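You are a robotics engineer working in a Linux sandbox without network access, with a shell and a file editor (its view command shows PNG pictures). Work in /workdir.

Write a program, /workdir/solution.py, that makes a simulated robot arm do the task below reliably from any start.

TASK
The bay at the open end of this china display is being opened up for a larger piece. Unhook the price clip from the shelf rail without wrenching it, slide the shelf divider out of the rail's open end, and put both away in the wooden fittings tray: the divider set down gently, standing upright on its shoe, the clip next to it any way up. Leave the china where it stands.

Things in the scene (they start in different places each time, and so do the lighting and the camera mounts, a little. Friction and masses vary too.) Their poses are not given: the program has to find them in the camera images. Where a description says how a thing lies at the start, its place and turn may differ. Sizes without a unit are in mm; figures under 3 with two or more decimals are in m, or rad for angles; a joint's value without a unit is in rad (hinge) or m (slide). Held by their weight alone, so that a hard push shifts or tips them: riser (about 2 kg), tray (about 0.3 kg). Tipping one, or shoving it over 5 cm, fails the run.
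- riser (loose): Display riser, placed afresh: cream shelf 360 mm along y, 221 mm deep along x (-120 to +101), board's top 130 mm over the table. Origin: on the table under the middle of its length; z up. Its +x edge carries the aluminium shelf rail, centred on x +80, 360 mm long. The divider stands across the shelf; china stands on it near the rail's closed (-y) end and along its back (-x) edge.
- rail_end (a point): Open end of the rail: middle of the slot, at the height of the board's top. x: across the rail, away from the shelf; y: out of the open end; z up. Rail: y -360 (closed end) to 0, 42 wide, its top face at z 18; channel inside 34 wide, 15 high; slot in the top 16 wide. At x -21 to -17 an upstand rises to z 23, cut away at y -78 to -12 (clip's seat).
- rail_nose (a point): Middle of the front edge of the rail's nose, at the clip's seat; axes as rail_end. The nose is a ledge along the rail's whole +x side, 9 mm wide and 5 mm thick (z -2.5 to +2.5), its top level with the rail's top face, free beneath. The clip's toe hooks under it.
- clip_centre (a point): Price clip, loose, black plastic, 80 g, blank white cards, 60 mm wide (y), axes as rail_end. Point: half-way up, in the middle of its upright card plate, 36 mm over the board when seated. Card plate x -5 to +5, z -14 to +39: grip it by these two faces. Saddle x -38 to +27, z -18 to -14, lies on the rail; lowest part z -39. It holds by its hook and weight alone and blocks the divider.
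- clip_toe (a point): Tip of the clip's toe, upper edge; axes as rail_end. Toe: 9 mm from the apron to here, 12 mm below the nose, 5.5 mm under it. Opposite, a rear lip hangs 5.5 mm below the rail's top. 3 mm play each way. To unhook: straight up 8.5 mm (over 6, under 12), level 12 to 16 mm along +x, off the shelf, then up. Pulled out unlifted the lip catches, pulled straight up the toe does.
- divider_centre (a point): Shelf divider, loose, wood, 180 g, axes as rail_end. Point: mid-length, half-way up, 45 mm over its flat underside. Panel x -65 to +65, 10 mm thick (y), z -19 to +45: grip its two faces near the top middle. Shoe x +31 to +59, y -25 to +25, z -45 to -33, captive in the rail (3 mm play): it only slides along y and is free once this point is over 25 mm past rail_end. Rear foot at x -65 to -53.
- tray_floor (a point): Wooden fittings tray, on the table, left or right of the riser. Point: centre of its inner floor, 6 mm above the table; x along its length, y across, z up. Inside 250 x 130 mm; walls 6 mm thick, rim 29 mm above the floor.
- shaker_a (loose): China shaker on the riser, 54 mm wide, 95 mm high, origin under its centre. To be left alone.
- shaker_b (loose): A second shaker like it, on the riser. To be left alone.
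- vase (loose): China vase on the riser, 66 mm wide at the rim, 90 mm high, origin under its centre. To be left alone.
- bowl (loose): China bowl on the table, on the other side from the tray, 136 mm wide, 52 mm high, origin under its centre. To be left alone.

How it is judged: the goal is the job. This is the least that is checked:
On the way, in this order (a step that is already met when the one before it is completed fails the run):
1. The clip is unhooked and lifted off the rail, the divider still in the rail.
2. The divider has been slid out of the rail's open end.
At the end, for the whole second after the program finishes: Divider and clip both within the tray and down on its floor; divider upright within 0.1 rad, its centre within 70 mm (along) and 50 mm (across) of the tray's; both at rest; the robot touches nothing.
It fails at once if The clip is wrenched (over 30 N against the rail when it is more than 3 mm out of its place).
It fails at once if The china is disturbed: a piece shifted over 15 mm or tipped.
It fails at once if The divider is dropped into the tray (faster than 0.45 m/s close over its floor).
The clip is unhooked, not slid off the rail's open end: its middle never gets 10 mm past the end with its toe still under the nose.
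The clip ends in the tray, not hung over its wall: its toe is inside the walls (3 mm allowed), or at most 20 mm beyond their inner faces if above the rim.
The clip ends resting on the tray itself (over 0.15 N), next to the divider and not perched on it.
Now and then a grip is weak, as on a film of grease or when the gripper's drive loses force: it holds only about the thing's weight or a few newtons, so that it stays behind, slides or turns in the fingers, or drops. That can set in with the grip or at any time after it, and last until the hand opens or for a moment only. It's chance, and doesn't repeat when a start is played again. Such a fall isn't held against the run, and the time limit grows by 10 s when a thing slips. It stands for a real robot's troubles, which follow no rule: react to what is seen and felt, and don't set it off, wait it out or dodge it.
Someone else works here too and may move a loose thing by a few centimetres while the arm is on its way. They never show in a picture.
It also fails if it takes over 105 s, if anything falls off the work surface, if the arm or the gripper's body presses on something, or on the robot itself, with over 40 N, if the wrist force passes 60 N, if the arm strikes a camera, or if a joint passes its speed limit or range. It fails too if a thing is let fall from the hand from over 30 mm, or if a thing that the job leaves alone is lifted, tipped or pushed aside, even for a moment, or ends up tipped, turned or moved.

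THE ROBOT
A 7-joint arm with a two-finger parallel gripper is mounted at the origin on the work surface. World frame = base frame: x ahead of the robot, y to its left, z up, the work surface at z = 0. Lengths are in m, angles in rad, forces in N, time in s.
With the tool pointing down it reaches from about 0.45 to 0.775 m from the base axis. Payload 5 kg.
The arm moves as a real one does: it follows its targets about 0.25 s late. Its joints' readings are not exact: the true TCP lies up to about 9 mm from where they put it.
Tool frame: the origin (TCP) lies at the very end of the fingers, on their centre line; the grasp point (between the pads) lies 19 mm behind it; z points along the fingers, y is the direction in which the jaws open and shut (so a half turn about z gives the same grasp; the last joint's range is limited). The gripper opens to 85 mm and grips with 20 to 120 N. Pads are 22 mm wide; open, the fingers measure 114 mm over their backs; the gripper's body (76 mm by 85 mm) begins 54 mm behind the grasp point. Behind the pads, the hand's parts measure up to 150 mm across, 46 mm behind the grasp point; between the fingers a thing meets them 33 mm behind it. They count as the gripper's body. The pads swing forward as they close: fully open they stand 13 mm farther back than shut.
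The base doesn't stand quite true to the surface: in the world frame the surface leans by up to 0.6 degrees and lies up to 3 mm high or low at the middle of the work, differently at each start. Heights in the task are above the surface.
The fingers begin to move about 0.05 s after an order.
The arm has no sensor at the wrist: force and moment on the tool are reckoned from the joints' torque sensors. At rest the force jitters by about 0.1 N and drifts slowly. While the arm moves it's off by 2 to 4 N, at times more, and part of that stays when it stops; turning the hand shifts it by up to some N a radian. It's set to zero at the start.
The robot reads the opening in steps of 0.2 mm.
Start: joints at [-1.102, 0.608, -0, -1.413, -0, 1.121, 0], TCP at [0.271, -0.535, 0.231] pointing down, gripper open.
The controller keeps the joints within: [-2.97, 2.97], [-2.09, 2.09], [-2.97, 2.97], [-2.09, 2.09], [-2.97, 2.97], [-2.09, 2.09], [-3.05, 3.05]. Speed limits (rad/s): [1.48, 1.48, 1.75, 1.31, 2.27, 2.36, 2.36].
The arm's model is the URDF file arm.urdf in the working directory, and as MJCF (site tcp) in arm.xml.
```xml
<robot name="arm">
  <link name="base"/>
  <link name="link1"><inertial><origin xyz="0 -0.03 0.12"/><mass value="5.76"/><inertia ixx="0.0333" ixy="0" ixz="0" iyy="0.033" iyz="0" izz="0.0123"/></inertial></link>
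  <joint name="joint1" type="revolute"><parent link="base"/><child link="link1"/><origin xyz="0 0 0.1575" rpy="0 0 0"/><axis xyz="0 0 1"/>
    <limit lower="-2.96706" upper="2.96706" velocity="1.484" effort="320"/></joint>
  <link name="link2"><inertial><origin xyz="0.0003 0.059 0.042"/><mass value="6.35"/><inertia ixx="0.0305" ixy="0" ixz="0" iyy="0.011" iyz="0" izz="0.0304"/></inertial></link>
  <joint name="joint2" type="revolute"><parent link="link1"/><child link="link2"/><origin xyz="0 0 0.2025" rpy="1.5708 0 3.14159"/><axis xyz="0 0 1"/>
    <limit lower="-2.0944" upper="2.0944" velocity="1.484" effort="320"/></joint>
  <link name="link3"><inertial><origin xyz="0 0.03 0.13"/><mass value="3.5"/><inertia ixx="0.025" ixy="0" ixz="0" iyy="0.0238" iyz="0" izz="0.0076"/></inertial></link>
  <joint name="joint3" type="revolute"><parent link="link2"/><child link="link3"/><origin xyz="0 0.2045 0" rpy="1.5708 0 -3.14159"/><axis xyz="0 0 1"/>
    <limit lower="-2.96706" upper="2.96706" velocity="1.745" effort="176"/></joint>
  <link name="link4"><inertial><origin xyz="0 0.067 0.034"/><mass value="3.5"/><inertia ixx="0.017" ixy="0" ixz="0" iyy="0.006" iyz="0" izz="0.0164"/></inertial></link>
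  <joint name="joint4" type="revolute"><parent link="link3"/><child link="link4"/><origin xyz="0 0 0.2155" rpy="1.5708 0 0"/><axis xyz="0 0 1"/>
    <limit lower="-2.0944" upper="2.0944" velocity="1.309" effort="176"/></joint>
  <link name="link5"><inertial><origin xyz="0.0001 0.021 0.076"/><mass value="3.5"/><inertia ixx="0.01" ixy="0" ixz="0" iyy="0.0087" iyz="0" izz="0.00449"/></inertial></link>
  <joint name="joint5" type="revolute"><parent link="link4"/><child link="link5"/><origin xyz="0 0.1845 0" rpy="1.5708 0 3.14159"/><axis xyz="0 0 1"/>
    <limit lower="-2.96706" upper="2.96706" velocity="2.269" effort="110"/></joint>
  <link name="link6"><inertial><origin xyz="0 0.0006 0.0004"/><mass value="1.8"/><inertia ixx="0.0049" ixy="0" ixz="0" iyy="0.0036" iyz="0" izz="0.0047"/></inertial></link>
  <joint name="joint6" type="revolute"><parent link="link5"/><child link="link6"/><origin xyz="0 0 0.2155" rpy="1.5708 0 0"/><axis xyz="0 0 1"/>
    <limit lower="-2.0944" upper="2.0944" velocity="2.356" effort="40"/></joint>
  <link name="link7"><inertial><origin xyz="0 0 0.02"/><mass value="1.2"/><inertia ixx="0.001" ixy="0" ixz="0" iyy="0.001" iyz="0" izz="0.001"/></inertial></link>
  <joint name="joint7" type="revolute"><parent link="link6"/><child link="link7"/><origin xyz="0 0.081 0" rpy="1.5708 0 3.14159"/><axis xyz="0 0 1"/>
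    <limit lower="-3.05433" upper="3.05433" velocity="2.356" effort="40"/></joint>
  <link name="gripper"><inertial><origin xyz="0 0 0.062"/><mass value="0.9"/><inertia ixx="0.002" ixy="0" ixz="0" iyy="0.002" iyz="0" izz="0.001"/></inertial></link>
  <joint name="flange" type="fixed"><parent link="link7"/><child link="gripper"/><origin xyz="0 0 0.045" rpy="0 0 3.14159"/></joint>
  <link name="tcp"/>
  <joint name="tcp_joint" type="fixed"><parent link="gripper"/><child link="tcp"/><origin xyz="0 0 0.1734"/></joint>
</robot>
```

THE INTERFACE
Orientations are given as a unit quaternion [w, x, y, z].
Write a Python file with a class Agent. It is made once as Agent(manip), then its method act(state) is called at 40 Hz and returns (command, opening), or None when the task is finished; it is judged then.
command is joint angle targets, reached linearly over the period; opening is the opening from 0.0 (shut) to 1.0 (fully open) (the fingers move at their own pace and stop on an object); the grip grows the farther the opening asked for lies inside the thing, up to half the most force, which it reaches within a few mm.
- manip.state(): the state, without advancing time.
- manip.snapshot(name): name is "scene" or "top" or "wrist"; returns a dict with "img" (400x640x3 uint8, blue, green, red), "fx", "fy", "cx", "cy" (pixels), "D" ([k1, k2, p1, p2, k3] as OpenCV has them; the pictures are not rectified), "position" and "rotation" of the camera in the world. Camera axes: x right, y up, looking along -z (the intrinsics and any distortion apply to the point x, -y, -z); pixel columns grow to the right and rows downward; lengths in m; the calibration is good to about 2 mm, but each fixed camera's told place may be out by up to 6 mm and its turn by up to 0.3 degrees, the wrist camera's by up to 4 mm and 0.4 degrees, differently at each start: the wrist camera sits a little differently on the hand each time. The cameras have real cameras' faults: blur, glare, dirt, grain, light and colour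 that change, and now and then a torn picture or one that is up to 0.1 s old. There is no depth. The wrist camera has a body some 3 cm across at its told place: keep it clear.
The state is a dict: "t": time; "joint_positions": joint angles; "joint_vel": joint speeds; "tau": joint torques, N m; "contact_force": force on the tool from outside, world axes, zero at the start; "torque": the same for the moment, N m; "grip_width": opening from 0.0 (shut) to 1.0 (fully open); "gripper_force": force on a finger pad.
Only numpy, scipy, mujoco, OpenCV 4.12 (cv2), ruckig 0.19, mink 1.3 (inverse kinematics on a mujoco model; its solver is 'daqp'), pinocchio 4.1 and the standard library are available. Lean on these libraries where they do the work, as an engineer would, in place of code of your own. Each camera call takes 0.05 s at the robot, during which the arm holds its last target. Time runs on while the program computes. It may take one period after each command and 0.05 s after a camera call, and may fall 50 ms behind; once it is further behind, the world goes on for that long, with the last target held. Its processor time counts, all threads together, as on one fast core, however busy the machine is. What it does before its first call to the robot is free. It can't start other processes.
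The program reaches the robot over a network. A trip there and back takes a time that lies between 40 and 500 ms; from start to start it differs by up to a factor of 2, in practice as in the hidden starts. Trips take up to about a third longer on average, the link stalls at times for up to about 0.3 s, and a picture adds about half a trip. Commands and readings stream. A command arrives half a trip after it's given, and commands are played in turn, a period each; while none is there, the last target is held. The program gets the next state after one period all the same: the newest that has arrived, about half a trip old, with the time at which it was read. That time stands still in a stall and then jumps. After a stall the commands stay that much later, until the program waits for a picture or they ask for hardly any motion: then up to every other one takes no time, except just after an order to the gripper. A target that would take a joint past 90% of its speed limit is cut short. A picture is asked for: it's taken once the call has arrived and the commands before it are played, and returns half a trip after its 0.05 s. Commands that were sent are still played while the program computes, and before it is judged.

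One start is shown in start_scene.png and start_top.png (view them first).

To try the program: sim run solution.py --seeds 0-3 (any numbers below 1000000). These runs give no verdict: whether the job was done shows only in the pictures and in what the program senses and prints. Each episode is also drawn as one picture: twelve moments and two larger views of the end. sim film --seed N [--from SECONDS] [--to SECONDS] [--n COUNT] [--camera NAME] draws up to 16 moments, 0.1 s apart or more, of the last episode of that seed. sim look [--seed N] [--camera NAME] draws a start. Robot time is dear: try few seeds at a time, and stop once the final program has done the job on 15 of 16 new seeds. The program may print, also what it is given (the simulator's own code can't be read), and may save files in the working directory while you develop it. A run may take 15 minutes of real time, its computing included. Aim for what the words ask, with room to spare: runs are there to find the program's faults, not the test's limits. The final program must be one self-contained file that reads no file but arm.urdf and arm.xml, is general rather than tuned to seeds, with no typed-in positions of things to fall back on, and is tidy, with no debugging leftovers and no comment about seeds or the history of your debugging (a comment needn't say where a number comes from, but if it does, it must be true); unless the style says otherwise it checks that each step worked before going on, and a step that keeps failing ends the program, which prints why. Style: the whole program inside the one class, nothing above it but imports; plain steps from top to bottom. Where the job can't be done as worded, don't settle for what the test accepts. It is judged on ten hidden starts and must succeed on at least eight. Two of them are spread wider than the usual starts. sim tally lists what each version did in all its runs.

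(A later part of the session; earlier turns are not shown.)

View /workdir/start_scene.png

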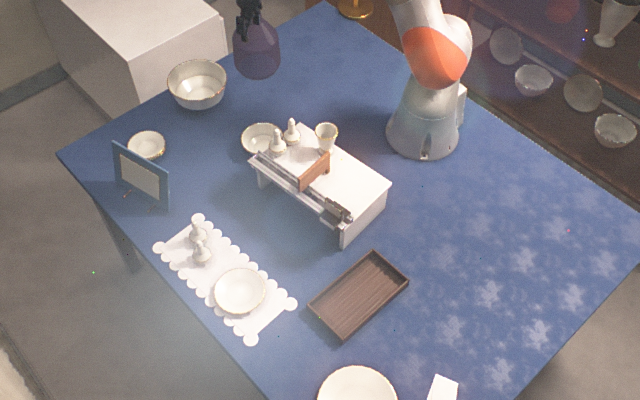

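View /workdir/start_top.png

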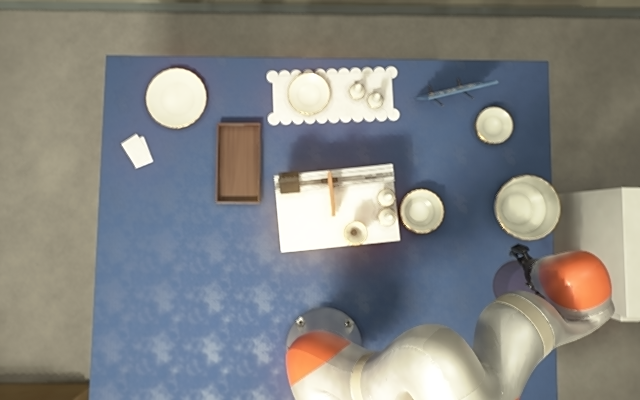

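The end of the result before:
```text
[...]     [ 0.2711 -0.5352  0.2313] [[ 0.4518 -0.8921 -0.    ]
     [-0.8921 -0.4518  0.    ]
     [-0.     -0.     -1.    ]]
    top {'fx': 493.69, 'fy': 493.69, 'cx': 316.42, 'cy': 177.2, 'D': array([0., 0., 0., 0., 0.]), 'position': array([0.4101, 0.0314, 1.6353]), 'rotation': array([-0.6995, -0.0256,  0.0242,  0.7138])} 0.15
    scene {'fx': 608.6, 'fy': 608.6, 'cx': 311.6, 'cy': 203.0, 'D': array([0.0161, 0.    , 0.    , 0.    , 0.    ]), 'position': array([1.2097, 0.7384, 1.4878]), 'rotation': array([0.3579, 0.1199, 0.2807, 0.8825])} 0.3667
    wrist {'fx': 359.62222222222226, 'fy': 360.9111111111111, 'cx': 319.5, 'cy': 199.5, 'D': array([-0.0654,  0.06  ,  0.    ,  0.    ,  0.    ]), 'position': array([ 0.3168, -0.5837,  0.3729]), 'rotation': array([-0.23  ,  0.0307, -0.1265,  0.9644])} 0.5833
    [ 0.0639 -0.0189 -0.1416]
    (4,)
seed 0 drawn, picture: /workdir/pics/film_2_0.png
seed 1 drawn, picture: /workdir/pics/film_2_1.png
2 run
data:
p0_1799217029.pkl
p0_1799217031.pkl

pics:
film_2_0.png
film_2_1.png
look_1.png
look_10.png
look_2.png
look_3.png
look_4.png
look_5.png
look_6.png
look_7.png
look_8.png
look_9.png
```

```bash
cd /workdir; cat > dev/base.py <<'E'
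import cv2, mink, mujoco, numpy as np, pickle, time
from ruckig import InputParameter, Ruckig, Trajectory
from scipy.spatial.transform import Rotation
class Base:
    DT=0.025
    def __init__(self,manip):
        cv2.setNumThreads(1)
        self.manip=manip
        self.model=mujoco.MjModel.from_xml_path('arm.xml')
        self.ik=mink.Configuration(self.model)
        self.tcp_task=mink.FrameTask('tcp','site',1.0,0.5)
        self.posture=mink.PostureTask(self.model,cost=[0,0,0.02,0,0,0,0])
        self.posture.set_target(np.zeros(7))
        self.steps=self.run(); self.log=[]; self.shots=[]; self.opening=1.0
    def act(self,state):
        self.state=state
        r=next(self.steps,None)
        self.log.append((state,self.pose.copy(),self.opening))
        if r is None: pickle.dump((self.log,self.shots),open(f'data/{self.TAG}_{time.time():.0f}.pkl','wb'))
        return r
    def begin(self):
        self.ik.update(np.array(self.state['joint_positions']))
        T=self.ik.get_transform_frame_to_world('tcp','site'); R=T.rotation().as_matrix()
        self.pose=np.r_[T.translation(),np.arctan2(R[1,0],R[0,0])]
    def command(self):
        R=Rotation.from_euler('xz',[np.pi,self.pose[3]]).as_matrix()
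        self.tcp_task.set_target(mink.SE3.from_rotation_and_translation(mink.SO3.from_matrix(R),self.pose[:3]))
        for _ in range(2):
            self.ik.integrate_inplace(mink.solve_ik(self.ik,[self.tcp_task,self.posture],1.0,'daqp',damping=1e-6),1.0)
        return self.ik.q.copy(),self.opening
    def hold(self,s):
        for _ in range(round(s/self.DT)): yield self.command()
    def move(self,goal,speed=0.35):
        a=self.pose.copy(); d=np.array(goal)-a
        L=max(np.linalg.norm(d[:3]),1e-6); A=max(abs(d[3]),1e-6)
        i=InputParameter(1); i.target_position=[1.0]
        i.max_velocity=[min(speed/L,1.4/A)]; i.max_acceleration=[min(0.8/L,4/A)]; i.max_jerk=[min(5/L,25/A)]
        tr=Trajectory(1); Ruckig(1).calculate(i,tr)
        for t in np.arange(self.DT,tr.duration+self.DT,self.DT):
            self.pose=a+d*tr.at_time(min(t,tr.duration))[0][0]
            yield self.command()
    def snap(self,n,tag=''):
        c=self.manip.snapshot(n); c['name']=n; c['tag']=tag; c['state']=self.manip.state(); c['cmd']=self.pose.copy(); self.shots.append(c); return c
def project(c,P):
    R=Rotation.from_quat(c['rotation'],scalar_first=True).as_matrix()@np.diag([1,-1,-1])
    X=(P-c['position'])@R
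    x=X[...,:2]/X[...,2:]; r2=(x*x).sum(-1,keepdims=True); D=c['D']
    x=x*(1+D[0]*r2+D[1]*r2*r2)
    return x*[c['fx'],c['fy']]+[c['cx'],c['cy']]
def ortho(c,z,x0=0.2,x1=0.95,y0=-0.65,y1=0.65,res=0.005):
    X,Y=np.meshgrid(np.arange(x0,x1,res),np.arange(y0,y1,res),indexing='ij')
    uv=project(c,np.dstack([X,Y,np.full_like(X,z)])).astype(np.float32)
    return cv2.remap(cv2.GaussianBlur(c['img'],(0,0),0.8),uv,None,cv2.INTER_LINEAR).astype(np.float32),X,Y
def find_rect(m,X,Y,sx,sy,res=0.005):
    best=(-9,)
    n=int((np.hypot(sx,sy)/2+0.02)/res); g=np.arange(-n,n+1)*res; a,b=np.meshgrid(g,g,indexing='ij')
    for yaw in np.arange(-0.6,0.6,0.03):
        u=a*np.cos(yaw)+b*np.sin(yaw); v=-a*np.sin(yaw)+b*np.cos(yaw)
        d=np.maximum(abs(u)-sx/2,abs(v)-sy/2)
        i=(d<0); o=(d>0)&(d<0.015)
        s=cv2.filter2D(m,-1,(i/i.sum()-o/o.sum()).astype(np.float32))
        k=np.unravel_index(s.argmax(),s.shape)
        if s[k]>best[0]: best=(s[k],X[k],Y[k],yaw)
    return np.array(best)
def coarse(c):
    I,X,Y=ortho(c,0.13); m=np.clip((I.min(2)-110)/80,0,1)
    r=find_rect(m,X,Y,0.23,0.36)
    I,X,Y=ortho(c,0.035); m=np.clip(((I[...,2]-I[...,0])/(I.sum(2)+30))*15,0,1)*(I[...,0]<170)
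    t=find_rect(m.astype(np.float32),X,Y,0.262,0.142)
    return r,t
E
cat > dev/p1_body.py <<'E'
class Agent(Base):
    TAG='p1'
    def run(self):
        np.set_printoptions(precision=4,suppress=True)
        self.begin()
        c=self.snap('top'); self.snap('scene'); self.snap('wrist')
        r,t=coarse(c); print(r,t)
        yaw=r[3]; R=Rotation.from_euler('z',yaw).as_matrix(); E=np.r_[r[1:3],0]+R@[0.075,0.18,0.13]
        def at(x,y,z,a): return np.r_[E+R@[x,y,z],yaw+a]
        yield from self.move(self.pose+[0,0,0.12,0])
        for g in [at(-0.03,-0.12,0.2,0),at(0.0,-0.1,0.14,-np.pi/2),at(-0.045,-0.19,0.13,0),at(-0.03,-0.045,0.12,0),at(0.01,-0.09,0.16,np.pi/2),at(0.01,-0.045,0.10,np.pi/2)]:
            yield from self.move(g); yield from self.hold(0.7); self.snap('wrist')
        self.opening=0.45; yield from self.hold(1.0); self.snap('wrist')
        self.opening=0.0; yield from self.hold(1.0); self.snap('wrist')
        self.opening=1.0
        yield from self.move(at(0.01,-0.045,0.17,np.pi/2))
        yield from self.move([t[1],t[2],0.3,t[3]]); yield from self.hold(0.7); self.snap('wrist'); self.snap('top'); self.snap('scene')
        yield from self.move([t[1]+0.05,t[2],0.26,t[3]+np.pi/2]); yield from self.hold(0.7); self.snap('wrist')
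E
cat dev/base.py dev/p1_body.py > dev/p1.py
python - <<'E'
import sys,glob,pickle,time; sys.path.insert(0,'dev')
from base import *
for f in sorted(glob.glob('data/p0*')):
    c=pickle.load(open(f,'rb'))[0]['top']; t=time.time(); print(coarse(c),time.time()-t)
for i in range(1,9):
    c['img']=cv2.imread(f'pics/look_{i}.png'); print(np.round(coarse(c),3).ravel())
E
```

```text
(array([ 5.93837798e-01,  4.35000000e-01, -6.45000000e-01,  5.55111512e-16]), array([ 0.88510811,  0.535     , -0.27      , -0.06      ])) 1.1195693016052246
(array([5.58741987e-01, 8.15000000e-01, 1.00000000e-02, 5.55111512e-16]), array([ 0.88862485,  0.46      , -0.355     ,  0.12      ])) 1.128279209136963
[ 0.566  0.53   0.01   0.15   0.871  0.54  -0.28  -0.03 ]
[ 0.694  0.535  0.075 -0.12   0.906  0.545 -0.305  0.   ]
[ 0.655  0.58   0.01  -0.03   0.722  0.615  0.275  0.   ]
[ 0.689  0.525 -0.05  -0.15   0.934  0.56  -0.345  0.09 ]
[ 0.567  0.45  -0.62   0.     0.652  0.495  0.41   0.06 ]
[ 0.758  0.465  0.09  -0.03   0.945  0.465  0.425  0.06 ]
[ 0.632  0.48   0.095 -0.12   0.955  0.395  0.385  0.06 ]
[ 0.595  0.43  -0.635  0.     0.928  0.6   -0.275 -0.06 ]
```

```bash
cd /workdir; python - <<'E'
s=open('dev/base.py').read()
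s=s[:s.index('def ortho')]+'''
def find_rect(c,feat,z,sx,sy,yaws,res=0.004):
    g=np.arange(-0.68,0.68,res); a,b=np.meshgrid(g,g,indexing='ij')
    uv=project(c,np.dstack([a+0.5,b,np.full_like(a,z)])).astype(np.float32)
    flat=cv2.remap(feat,uv,None,cv2.INTER_LINEAR,borderMode=cv2.BORDER_REPLICATE)
    n=len(g); best=(-9,); mid=(n-1)/2
    nx,ny=round(sx/res/2),round(sy/res/2)
    for yaw in yaws:
        M=cv2.getRotationMatrix2D((n/2,n/2),-np.degrees(yaw),1)
        im=cv2.warpAffine(flat,M,(n,n))
        inner=cv2.blur(im,(2*ny-1,2*nx-1))
        sxb=cv2.blur(im,(2*ny-1,3)); syb=cv2.blur(im,(3,2*nx-1))
        sides=[np.roll(sxb,k*(nx-2),0)-np.roll(sxb,k*(nx+2),0) for k in (1,-1)]+[np.roll(syb,k*(ny-2),1)-np.roll(syb,k*(ny+2),1) for k in (1,-1)]
        s=inner+np.mean(sides,0)+0.5*np.min(sides,0)
        X=0.5+a*np.cos(yaw)-b*np.sin(yaw); Y=a*np.sin(yaw)+b*np.cos(yaw)
        s[(np.hypot(X,Y)>0.85)|(X<0.3)|(abs(Y)>0.55)]=-9
        k=np.unravel_index(s.argmax(),s.shape)
        if s[k]>best[0]: best=(s[k],X[k],Y[k],yaw)
    return np.array(best)
def coarse(c):
    I=cv2.GaussianBlur(c['img'],(0,0),0.8).astype(np.float32)
    red=I[...,2]; lo,hi=np.percentile(red,[25,97])
    r=find_rect(c,np.clip((red-lo)/(hi-lo),0,1).astype(np.float32),0.13,0.225,0.36,np.arange(-0.6,0.61,0.04))
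    m=np.clip(((I[...,2]-I[...,0])/(I.sum(2)+30))*10+0.3,0,1)*(I[...,1]<0.75*hi)
    t=find_rect(c,m.astype(np.float32),0.035,0.262,0.142,np.arange(-0.6,0.61,0.04))
    return r,t
'''
open('dev/base.py','w').write(s)
E
python - <<'E'
import sys,glob,pickle,time; sys.path.insert(0,'dev')
from base import *
np.set_printoptions(precision=3,suppress=True)
for f in sorted(glob.glob('data/p0*')):
    c=pickle.load(open(f,'rb'))[0]['top']; t=time.time(); print(coarse(c),time.time()-t)
for i in range(1,9):
    c['img']=cv2.imread(f'pics/look_{i}.png'); print(np.round(coarse(c),3).ravel())
E
```

```text
(array([1.74 , 0.524, 0.028, 0.16 ]), array([ 1.855,  0.533, -0.266, -0.04 ])) 1.0348069667816162
(array([ 1.559,  0.55 , -0.054, -0.12 ]), array([ 2.238,  0.462, -0.355,  0.12 ])) 0.9263899326324463
[ 1.798  0.526  0.012  0.16   1.707  0.542 -0.28  -0.08 ]
[ 1.514  0.537  0.076 -0.12   2.132  0.548 -0.308  0.   ]
[1.565 0.58  0.008 0.    1.945 0.616 0.276 0.   ]
[ 1.713  0.529 -0.049 -0.16   2.145  0.56  -0.344  0.08 ]
[ 1.695  0.501 -0.068 -0.04   1.26   0.499  0.409  0.08 ]
[ 1.873  0.467  0.085 -0.04   2.229  0.466  0.423  0.08 ]
[ 1.592  0.479  0.091 -0.12   2.294  0.393  0.385  0.08 ]
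[ 1.373  0.575  0.118  0.08   2.244  0.599 -0.273 -0.08 ]
```

```bash
cd /workdir; cat dev/base.py dev/p1_body.py > dev/p1.py; sim run dev/p1.py --seeds 1-2; python - <<'E'
import glob,pickle,cv2,numpy as np
for k,f in enumerate(sorted(glob.glob('data/p1*'))):
    log,sh=pickle.load(open(f,'rb')); I=[c['img'] for c in sh[3:]]
    cv2.imwrite(f'm{k}.png',np.vstack([np.hstack(I[i:i+3]) for i in range(0,12,3)]))
E
```

View /workdir/m0.png

View /workdir/m1.png

```text
seed 1: ran (26.78 s, 0.36 s of it while the program computed)
  peaks (forces smoothed over 0.04 s; joint_speed as a share of its limit): {'wrist_N': 1.53, 'joint_speed': 0.65}
  printed:
    [1.7397 0.5238 0.0282 0.16  ] [ 1.855   0.5334 -0.2655 -0.04  ]
seed 2: ran (27.52 s, 0.56 s of it while the program computed)
  peaks (forces smoothed over 0.04 s; joint_speed as a share of its limit): {'wrist_N': 1.53, 'joint_speed': 0.64}
  printed:
    [ 1.4848  0.5413  0.0756 -0.12  ] [ 2.2771  0.5566 -0.314   0.04  ]
seed 1 drawn, picture: /workdir/pics/film_4_1.png
seed 2 drawn, picture: /workdir/pics/film_4_2.png
2 run
```

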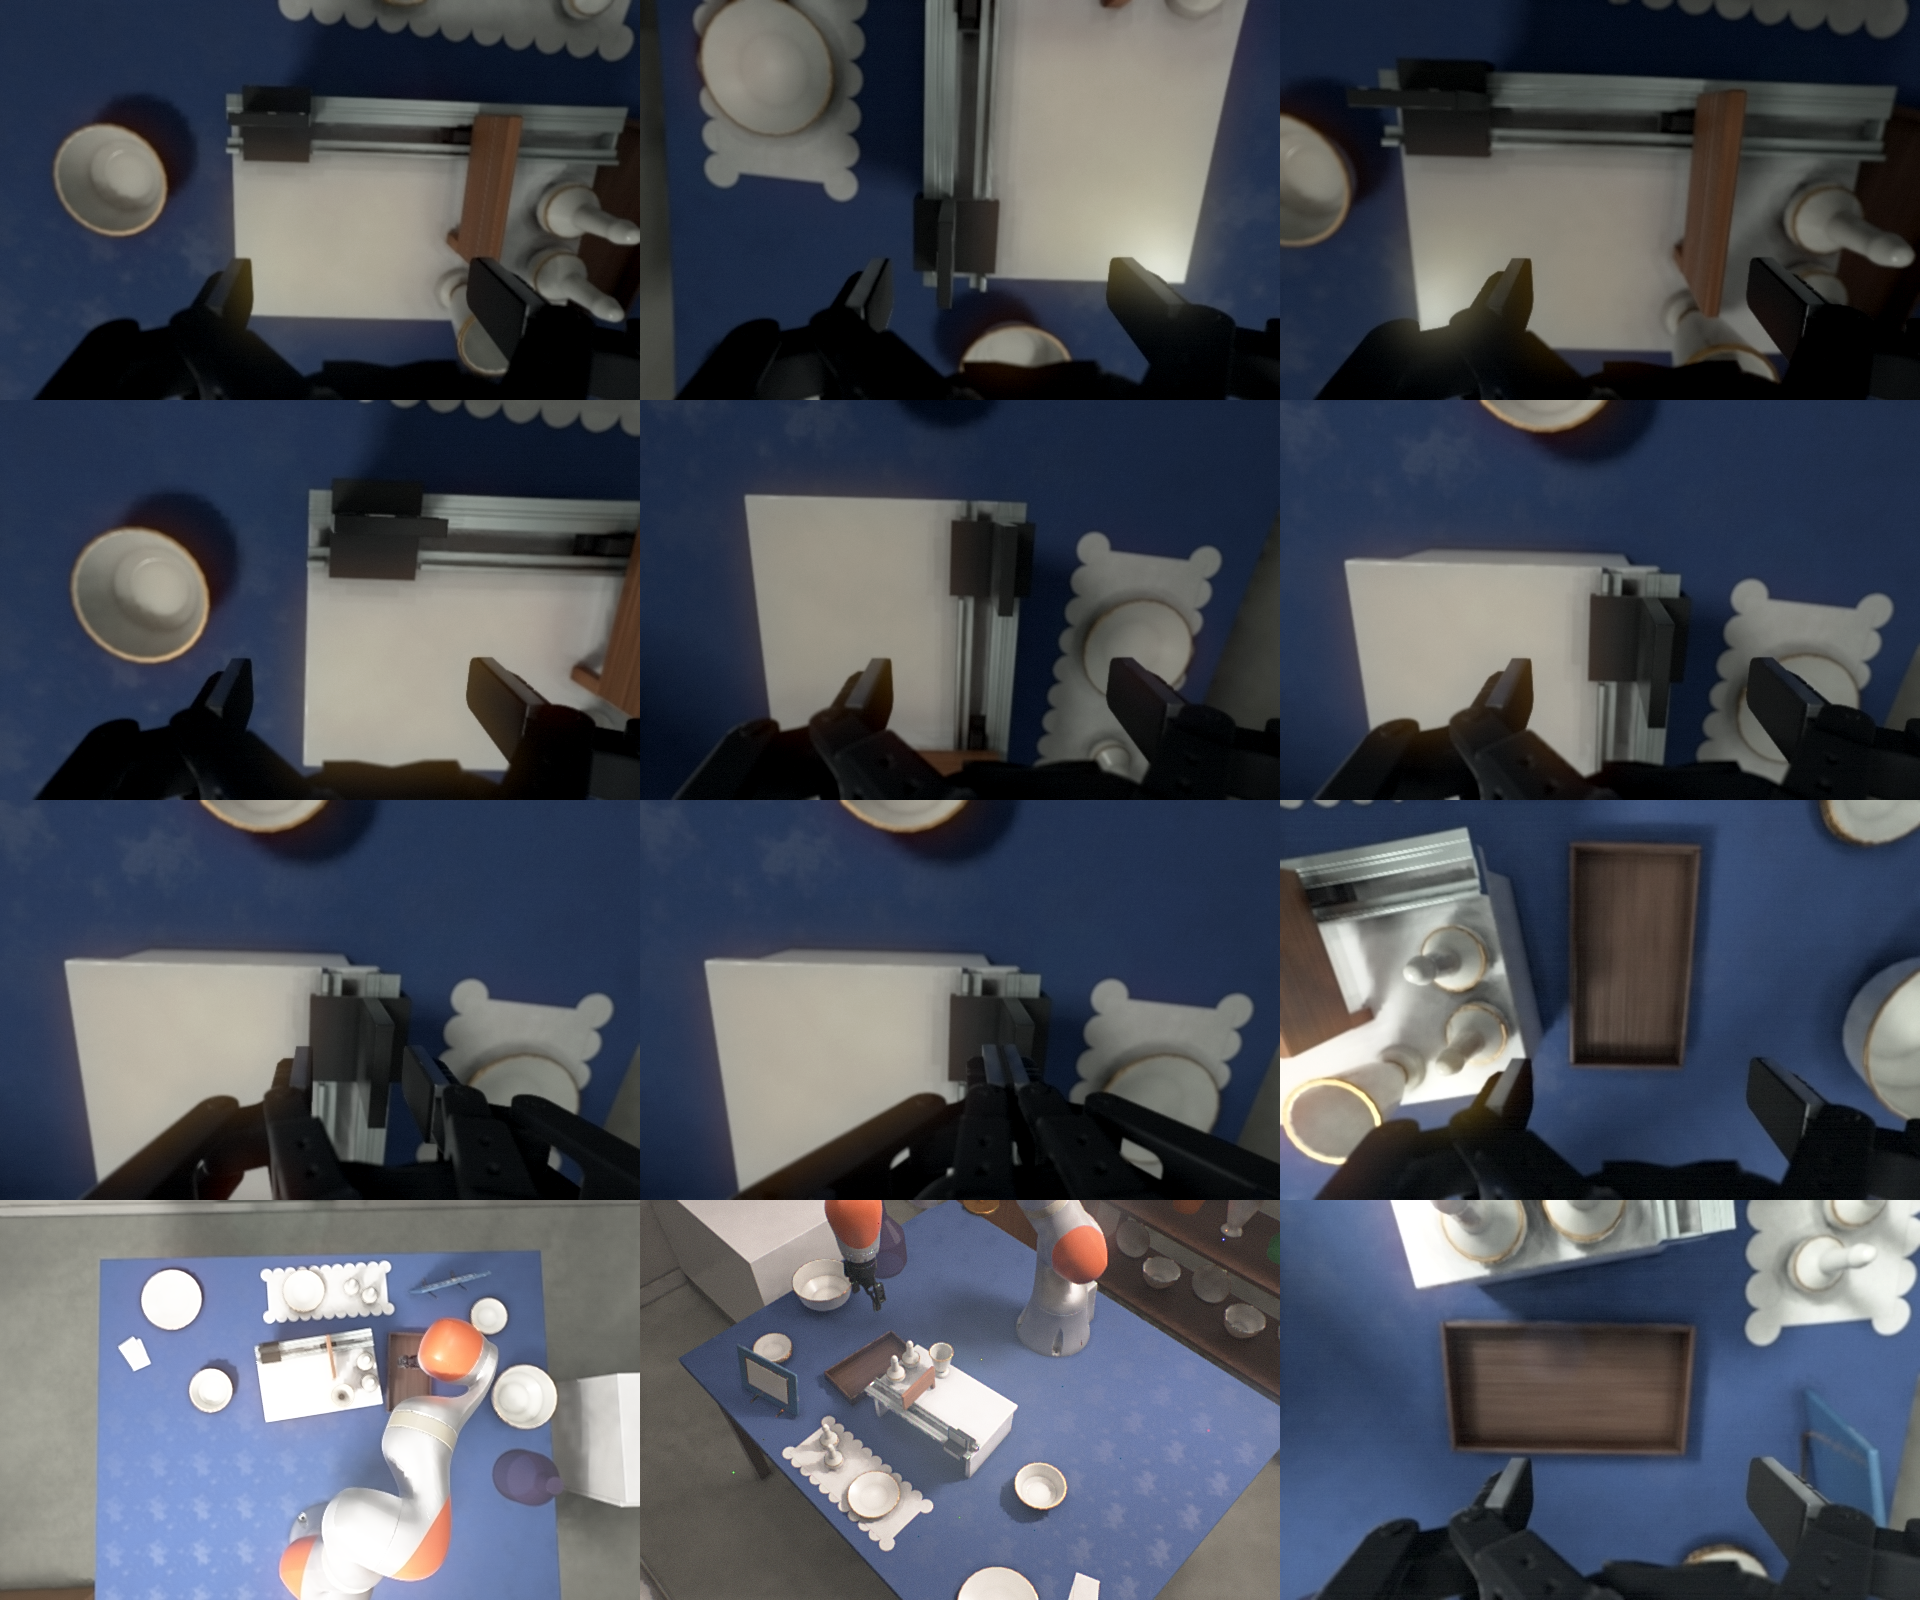

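```text
The path /workdir/m1.png does not exist. Please provide a valid path.
```

```bash
cd /workdir; sed -i 's/{time.time():.0f}/{time.time():.0f}_{self.shots[0]["position"][0]*1e4:.0f}/' dev/base.py; python - <<'E'
import glob,pickle,cv2,numpy as np,mujoco
np.set_printoptions(precision=4,suppress=True,linewidth=200)
log,sh=pickle.load(open(glob.glob('data/p1*')[0],'rb'))
def z(c,x,y,w=213,h=150): 
    I=(255*(c['img'][y:y+h,x:x+w]/255.)**0.55).astype(np.uint8); return cv2.resize(I,None,fx=4,fy=4,interpolation=cv2.INTER_CUBIC)
cv2.imwrite('m.png',np.vstack([np.hstack([z(sh[4],220,180),z(sh[5],50,40)]),np.hstack([z(sh[6],280,60),z(sh[8],260,165)]),np.hstack([z(sh[5],330,60),z(sh[5],330,190)])]))
m=mujoco.MjModel.from_xml_path('arm.xml'); d=mujoco.MjData(m)
for st,p,o in log[::10]:
    d.qpos[:]=st['joint_positions']; mujoco.mj_kinematics(m,d)
    print(round(st['t'],2),p,(d.site('tcp').xpos-p[:3])*1e3,st['contact_force'].round(1),round(o,2),round(st['grip_width'],3),round(st['gripper_force'],1))
E
python -c "import matplotlib"
```

View /workdir/m.png

```text
0.0 [ 0.2711 -0.5352  0.2313 -1.102 ] [ 0.     0.    -0.013] [0. 0. 0.] 1.0 0.999 0.0
1.12 [ 0.2711 -0.5352  0.2474 -1.102 ] [ -0.0212   0.0089 -16.0051] [ 0.2  0.1 -0.2] 1.0 0.999 0.0
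1.37 [ 0.2711 -0.5352  0.3037 -1.102 ] [ -0.0184   0.0576 -64.1797] [-0.3  0.3 -0.8] 1.0 0.999 0.0
1.62 [ 0.2711 -0.5352  0.3468 -1.102 ] [  0.2619  -0.4786 -65.1946] [ 1.2  1.1 -1.4] 1.0 0.999 0.0
1.87 [ 0.2711 -0.5352  0.3513 -1.1018] [  0.276   -0.7442 -22.7294] [-0.8  0.8 -0.3] 1.0 0.999 0.0
2.12 [ 0.2795 -0.5169  0.3507 -1.0652] [ -8.2411 -18.4268  -2.7055] [ 0.4 -0.  -0.8] 1.0 0.999 0.0
2.38 [ 0.3076 -0.4552  0.3486 -0.9416] [-31.6931 -69.5443   1.895 ] [-0.7 -0.5 -0.7] 1.0 0.999 0.0
2.62 [ 0.3439 -0.3757  0.3459 -0.7824] [ -46.4746 -104.2884    3.7091] [-0.4  0.  -0.2] 1.0 0.999 0.0
2.88 [ 0.3803 -0.2962  0.3432 -0.623 ] [ -48.6199 -111.717     4.2065] [0.8 0.4 0.2] 1.0 0.999 0.0
3.12 [ 0.4166 -0.2166  0.3405 -0.4635] [ -48.7407 -112.7082    4.1102] [ 1.4  1.5 -0.6] 1.0 0.999 0.0
3.38 [ 0.4529 -0.1371  0.3378 -0.3041] [ -48.8937 -112.9847    3.9192] [0.9 2.3 0.2] 1.0 0.999 0.0
3.62 [ 0.4892 -0.0575  0.3351 -0.1447] [ -49.0686 -113.3617    3.8554] [ 2.1  1.5 -1.4] 1.0 0.999 0.0
3.88 [0.5254 0.0218 0.3325 0.0142] [ -49.0733 -113.4916    3.9111] [0.9 2.9 0.4] 1.0 0.999 0.0
4.12 [0.5519 0.0797 0.3305 0.1303] [-39.3901 -92.341    3.3762] [ 1.7  2.4 -0.6] 1.0 0.999 0.0
4.38 [0.5587 0.0945 0.33   0.16  ] [-16.2769 -39.6044   1.5802] [ 0.7  5.3 -1.1] 1.0 0.999 0.0
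4.62 [0.5587 0.0946 0.33   0.16  ] [-2.967  -7.3829  0.2869] [1.2 4.  0.1] 1.0 0.999 0.0
4.88 [0.5587 0.0946 0.33   0.16  ] [-0.4006 -0.9844  0.035 ] [1.4 4.2 1. ] 1.0 0.999 0.0
5.12 [0.5587 0.0946 0.33   0.16  ] [-0.0457 -0.0925  0.0013] [1.3 3.7 1.1] 1.0 0.999 0.0
5.57 [0.5597 0.0955 0.3276 0.0979] [-1.0398 -0.9702  2.3626] [1.2 4.  1.4] 1.0 0.999 0.0
5.82 [ 0.5645  0.0999  0.3169 -0.183 ] [-5.172  -4.8241 11.8028] [1.  3.3 1.5] 1.0 0.999 0.0
6.07 [ 0.5703  0.1054  0.3035 -0.533 ] [-7.6991 -7.2124 17.6427] [2.1 3.9 1.4] 1.0 0.999 0.0
6.32 [ 0.5762  0.1108  0.2902 -0.883 ] [-8.1833 -7.6713 18.7572] [-0.2  3.7  0.7] 1.0 0.999 0.0
6.57 [ 0.582   0.1162  0.2771 -1.2243] [-8.1182 -7.5741 18.5702] [2.4 2.7 0.5] 1.0 0.999 0.0
6.82 [ 0.585   0.1189  0.2704 -1.4012] [-5.3083 -4.9787 12.1693] [0.8 1.8 0.8] 1.0 0.999 0.0
7.07 [ 0.5851  0.1191  0.27   -1.4108] [-1.4091 -1.3231  3.198 ] [ 0.6 -1.2  0.9] 1.0 0.999 0.0
7.32 [ 0.5851  0.1191  0.27   -1.4108] [-0.1938 -0.1683  0.4697] [-1.6 -0.9  1.6] 1.0 0.999 0.0
7.57 [ 0.5851  0.1191  0.27   -1.4108] [-0.0196 -0.0207  0.0629] [-2.3 -0.8  1.6] 1.0 0.999 0.0
8.01 [ 0.5848  0.1182  0.2699 -1.3967] [0.2792 0.8643 0.095 ] [-1.8 -0.9  1.7] 1.0 0.999 0.0
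8.26 [ 0.5811  0.1063  0.2687 -1.2023] [ 3.8479 12.2641  1.2819] [-1.9 -0.4  1.5] 1.0 0.999 0.0
8.51 [ 0.5745  0.0853  0.2665 -0.8578] [ 8.1032 25.851   2.6595] [-0.2  1.9  0.9] 1.0 0.999 0.0
8.76 [ 0.5678  0.0639  0.2643 -0.5078] [ 9.3976 29.5767  3.092 ] [ 1.   3.2 -0.3] 1.0 0.999 0.0
9.01 [ 0.5611  0.0425  0.262  -0.1579] [ 9.5887 30.0677  3.1488] [ 2.8  3.4 -0.9] 1.0 0.999 0.0
9.26 [0.556  0.0261 0.2603 0.1095] [ 8.0277 25.1265  2.6308] [1.7 5.6 0.2] 1.0 0.999 0.0
9.51 [0.555  0.0231 0.26   0.16  ] [3.1368 9.6434 1.0283] [2.7 5.1 0.8] 1.0 0.999 0.0
9.76 [0.555  0.0231 0.26   0.16  ] [0.5443 1.592  0.1761] [2.  6.7 1.4] 1.0 0.999 0.0
10.01 [0.555  0.0231 0.26   0.16  ] [0.082  0.2067 0.0294] [0.9 6.2 0.4] 1.0 0.999 0.0
10.45 [0.555  0.0232 0.26   0.16  ] [-0.002  -0.0877  0.0052] [1.4 6.3 0.7] 1.0 0.999 0.0
10.7 [0.5539 0.0432 0.2586 0.16  ] [  1.1361 -19.938    1.3717] [1.4 5.8 0.7] 1.0 0.999 0.0
10.95 [0.5503 0.1057 0.2543 0.16  ] [  4.1619 -71.2015   4.8914] [ 1.8  2.6 -0.2] 1.0 0.999 0.0
11.2 [0.5473 0.1588 0.2507 0.16  ] [  5.1976 -77.7096   5.3668] [1.5 2.3 0.5] 1.0 0.999 0.0
11.45 [0.5467 0.1686 0.25   0.16  ] [  2.5278 -30.7319   2.1371] [2.5 4.2 0.4] 1.0 0.999 0.0
11.7 [0.5467 0.1686 0.25   0.16  ] [ 0.4773 -5.1678  0.3573] [ 1.7  3.6 -0.8] 1.0 0.999 0.0
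11.95 [0.5467 0.1686 0.25   0.16  ] [ 0.0663 -0.6952  0.0407] [ 1.8  2.5 -1. ] 1.0 0.999 0.0
12.39 [0.5468 0.1686 0.25   0.1605] [-0.0156  0.002  -0.016 ] [ 2.2  2.2 -0.9] 1.0 0.999 0.0
12.64 [0.5497 0.1662 0.2526 0.2611] [-2.9793  2.4302 -2.5561] [ 1.7  2.5 -0.6] 1.0 0.999 0.0
12.89 [0.559  0.1586 0.2605 0.573 ] [-10.5491   8.6213  -9.0363] [ 1.6  4.7 -1.5] 1.0 0.999 0.0
13.13 [0.5694 0.1501 0.2694 0.923 ] [-14.3079  11.7259 -12.2884] [ 0.3  5.8 -0.1] 1.0 0.999 0.0
13.39 [0.5798 0.1416 0.2783 1.273 ] [-14.5433  11.9588 -12.5342] [-0.1  7.5  0.1] 1.0 0.999 0.0
13.64 [0.5895 0.1337 0.2867 1.5995] [-13.9253  11.4678 -12.0143] [-1.5  7.7 -1.5] 1.0 0.999 0.0
13.89 [0.5933 0.1306 0.2899 1.7285] [-7.7365  6.4379 -6.7043] [-3.7  8.7 -2.1] 1.0 0.999 0.0
14.14 [0.5934 0.1305 0.29   1.7308] [-1.7133  1.4275 -1.5098] [-3.6  8.4 -0.3] 1.0 0.999 0.0
14.39 [0.5934 0.1305 0.29   1.7308] [-0.2291  0.1985 -0.1996] [-4.2  8.2 -0.9] 1.0 0.999 0.0
14.64 [0.5934 0.1305 0.29   1.7308] [-0.044   0.017  -0.0401] [-4.4  8.8 -0.9] 1.0 0.999 0.0
15.08 [0.5928 0.1345 0.2847 1.7308] [ 0.6267 -3.9295  5.2848] [-4.3  8.6 -1. ] 1.0 0.999 0.0
15.33 [0.5889 0.1587 0.252  1.7308] [  4.2935 -26.0507  35.1379] [-3.5  6.7  0.2] 1.0 0.999 0.0
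15.57 [0.5863 0.1746 0.2305 1.7308] [  4.5326 -26.0438  35.2049] [-3.3  5.7  0.2] 1.0 0.999 0.0
15.82 [0.5862 0.175  0.23   1.7308] [ 1.2696 -6.7566  9.2521] [-4.   8.1 -0.9] 1.0 0.999 0.0
16.08 [0.5862 0.175  0.23   1.7308] [ 0.1372 -0.8812  1.2092] [-4.8  6.1  1. ] 1.0 0.999 0.0
16.32 [0.5862 0.175  0.23   1.7308] [ 0.0125 -0.13    0.1567] [-4.7  6.2  1.2] 1.0 0.999 0.0
16.77 [0.5862 0.175  0.23   1.7308] [-0.0042 -0.0004  0.004 ] [-4.8  5.9  1.1] 0.45 0.96 0.0
17.02 [0.5862 0.175  0.23   1.7308] [-0.0035  0.0024  0.0037] [-5.2  6.   1.2] 0.45 0.544 0.0
17.27 [0.5862 0.175  0.23   1.7308] [-0.0068  0.0295  0.0115] [-5.1  6.1  1.6] 0.45 0.449 0.0
17.52 [0.5862 0.175  0.23   1.7308] [ 0.0025 -0.0046  0.0083] [-4.8  5.9  1.5] 0.45 0.449 0.0
17.97 [0.5862 0.175  0.23   1.7308] [-0.0133  0.0085 -0.0129] [-4.8  6.1  1.3] 0.0 0.409 0.0
18.21 [0.5862 0.175  0.23   1.7308] [ 0.0158 -0.0164 -0.0025] [-5.1  6.1  1. ] 0.0 0.004 0.0
18.47 [0.5862 0.175  0.23   1.7308] [0.0104 0.0012 0.0037] [-5.   5.9  1.6] 0.0 0.0 0.0
18.72 [0.5862 0.175  0.23   1.7308] [-0.0027  0.0179  0.0275] [-4.9  6.1  1.3] 0.0 0.0 0.0
19.16 [0.5862 0.175  0.2366 1.7308] [-0.0141  0.0019 -6.6262] [-5.   6.   1.4] 1.0 0.042 0.0
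19.41 [0.5862 0.175  0.2763 1.7308] [ -0.0785  -0.0163 -42.737 ] [-3.7  6.1 -2. ] 1.0 0.478 0.0
19.66 [0.5862 0.175  0.2997 1.7308] [  0.212    0.0432 -38.8157] [-4.   7.6 -1.1] 1.0 0.898 0.0
19.91 [0.5857 0.1705 0.3    1.713 ] [ 0.8494  4.4929 -9.2398] [-2.6  6.5 -1. ] 1.0 0.999 0.0
20.16 [0.5805 0.1269 0.3    1.5374] [ 5.5131 45.7421 -1.2974] [-2.7  8.9 -1.5] 1.0 0.999 0.0
20.41 [0.5705 0.0442 0.3    1.2052] [ 12.3436 100.077   -0.1473] [-1.9 10.7 -0.6] 1.0 0.999 0.0
20.65 [ 0.5601 -0.0427  0.3     0.856 ] [ 16.004  121.5832   0.0795] [-0.7  7.9  1.1] 1.0 0.999 0.0
20.91 [ 0.5497 -0.1295  0.3     0.5067] [ 16.558  121.7991   0.088 ] [-1.   9.5 -0.4] 1.0 0.999 0.0
21.16 [ 0.5397 -0.2132  0.3     0.1705] [ 16.36   119.2187   0.0558] [ 2.6  8.3 -0.5] 1.0 0.999 0.0
21.41 [ 0.5341 -0.2599  0.3    -0.0172] [11.7053 81.1191  0.071 ] [2.4 5.9 0.4] 1.0 0.999 0.0
21.65 [ 0.5334 -0.2655  0.3    -0.04  ] [ 4.2051 26.7691  0.0347] [1.3 4.5 0.1] 1.0 0.999 0.0
21.91 [ 0.5334 -0.2655  0.3    -0.04  ] [ 0.6398  3.9361 -0.0137] [1.7 5.6 0.3] 1.0 0.999 0.0
22.15 [ 0.5334 -0.2655  0.3    -0.04  ] [ 0.0907  0.5347 -0.0043] [ 1.7  5.5 -0.2] 1.0 0.999 0.0
22.98 [ 0.5335 -0.2655  0.2999 -0.0358] [-0.123   0.0207  0.1068] [ 1.8  5.4 -0.4] 1.0 0.999 0.0
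23.23 [ 0.5382 -0.2655  0.2962  0.1101] [-4.6566  0.0164  3.7595] [ 2.3  5.5 -0.2] 1.0 0.999 0.0
23.48 [ 0.5488 -0.2655  0.2877  0.443 ] [-12.4885  -0.0185  10.0145] [1.2 5.9 1.4] 1.0 0.999 0.0
23.73 [ 0.5599 -0.2655  0.2788  0.793 ] [-15.2337  -0.03    12.243 ] [0.2 5.4 0.4] 1.0 0.999 0.0
23.98 [ 0.5711 -0.2655  0.2699  1.143 ] [-15.6489  -0.0142  12.5945] [0.1 7.6 0.4] 1.0 0.999 0.0
24.23 [ 0.5807 -0.2655  0.2622  1.4449] [-14.1743  -0.0194  11.4057] [-1.6  7.7  0.8] 1.0 0.999 0.0
24.48 [ 0.5834 -0.2655  0.26    1.5307] [-6.6321 -0.0158  5.3438] [-2.5  7.6 -0.4] 1.0 0.999 0.0
24.73 [ 0.5834 -0.2655  0.26    1.5308] [-1.289  -0.0076  1.0046] [-2.6  8.2  1.2] 1.0 0.999 0.0
24.98 [ 0.5834 -0.2655  0.26    1.5308] [-0.177  -0.002   0.1375] [-2.9  7.6  0.7] 1.0 0.999 0.0
25.23 [ 0.5834 -0.2655  0.26    1.5308] [-0.0234 -0.0022  0.017 ] [-2.7  7.7  1.2] 1.0 0.999 0.0
Traceback (most recent call last):
  File "<string>", line 1, in <module>
    import matplotlib
ModuleNotFoundError: No module named 'matplotlib'
```

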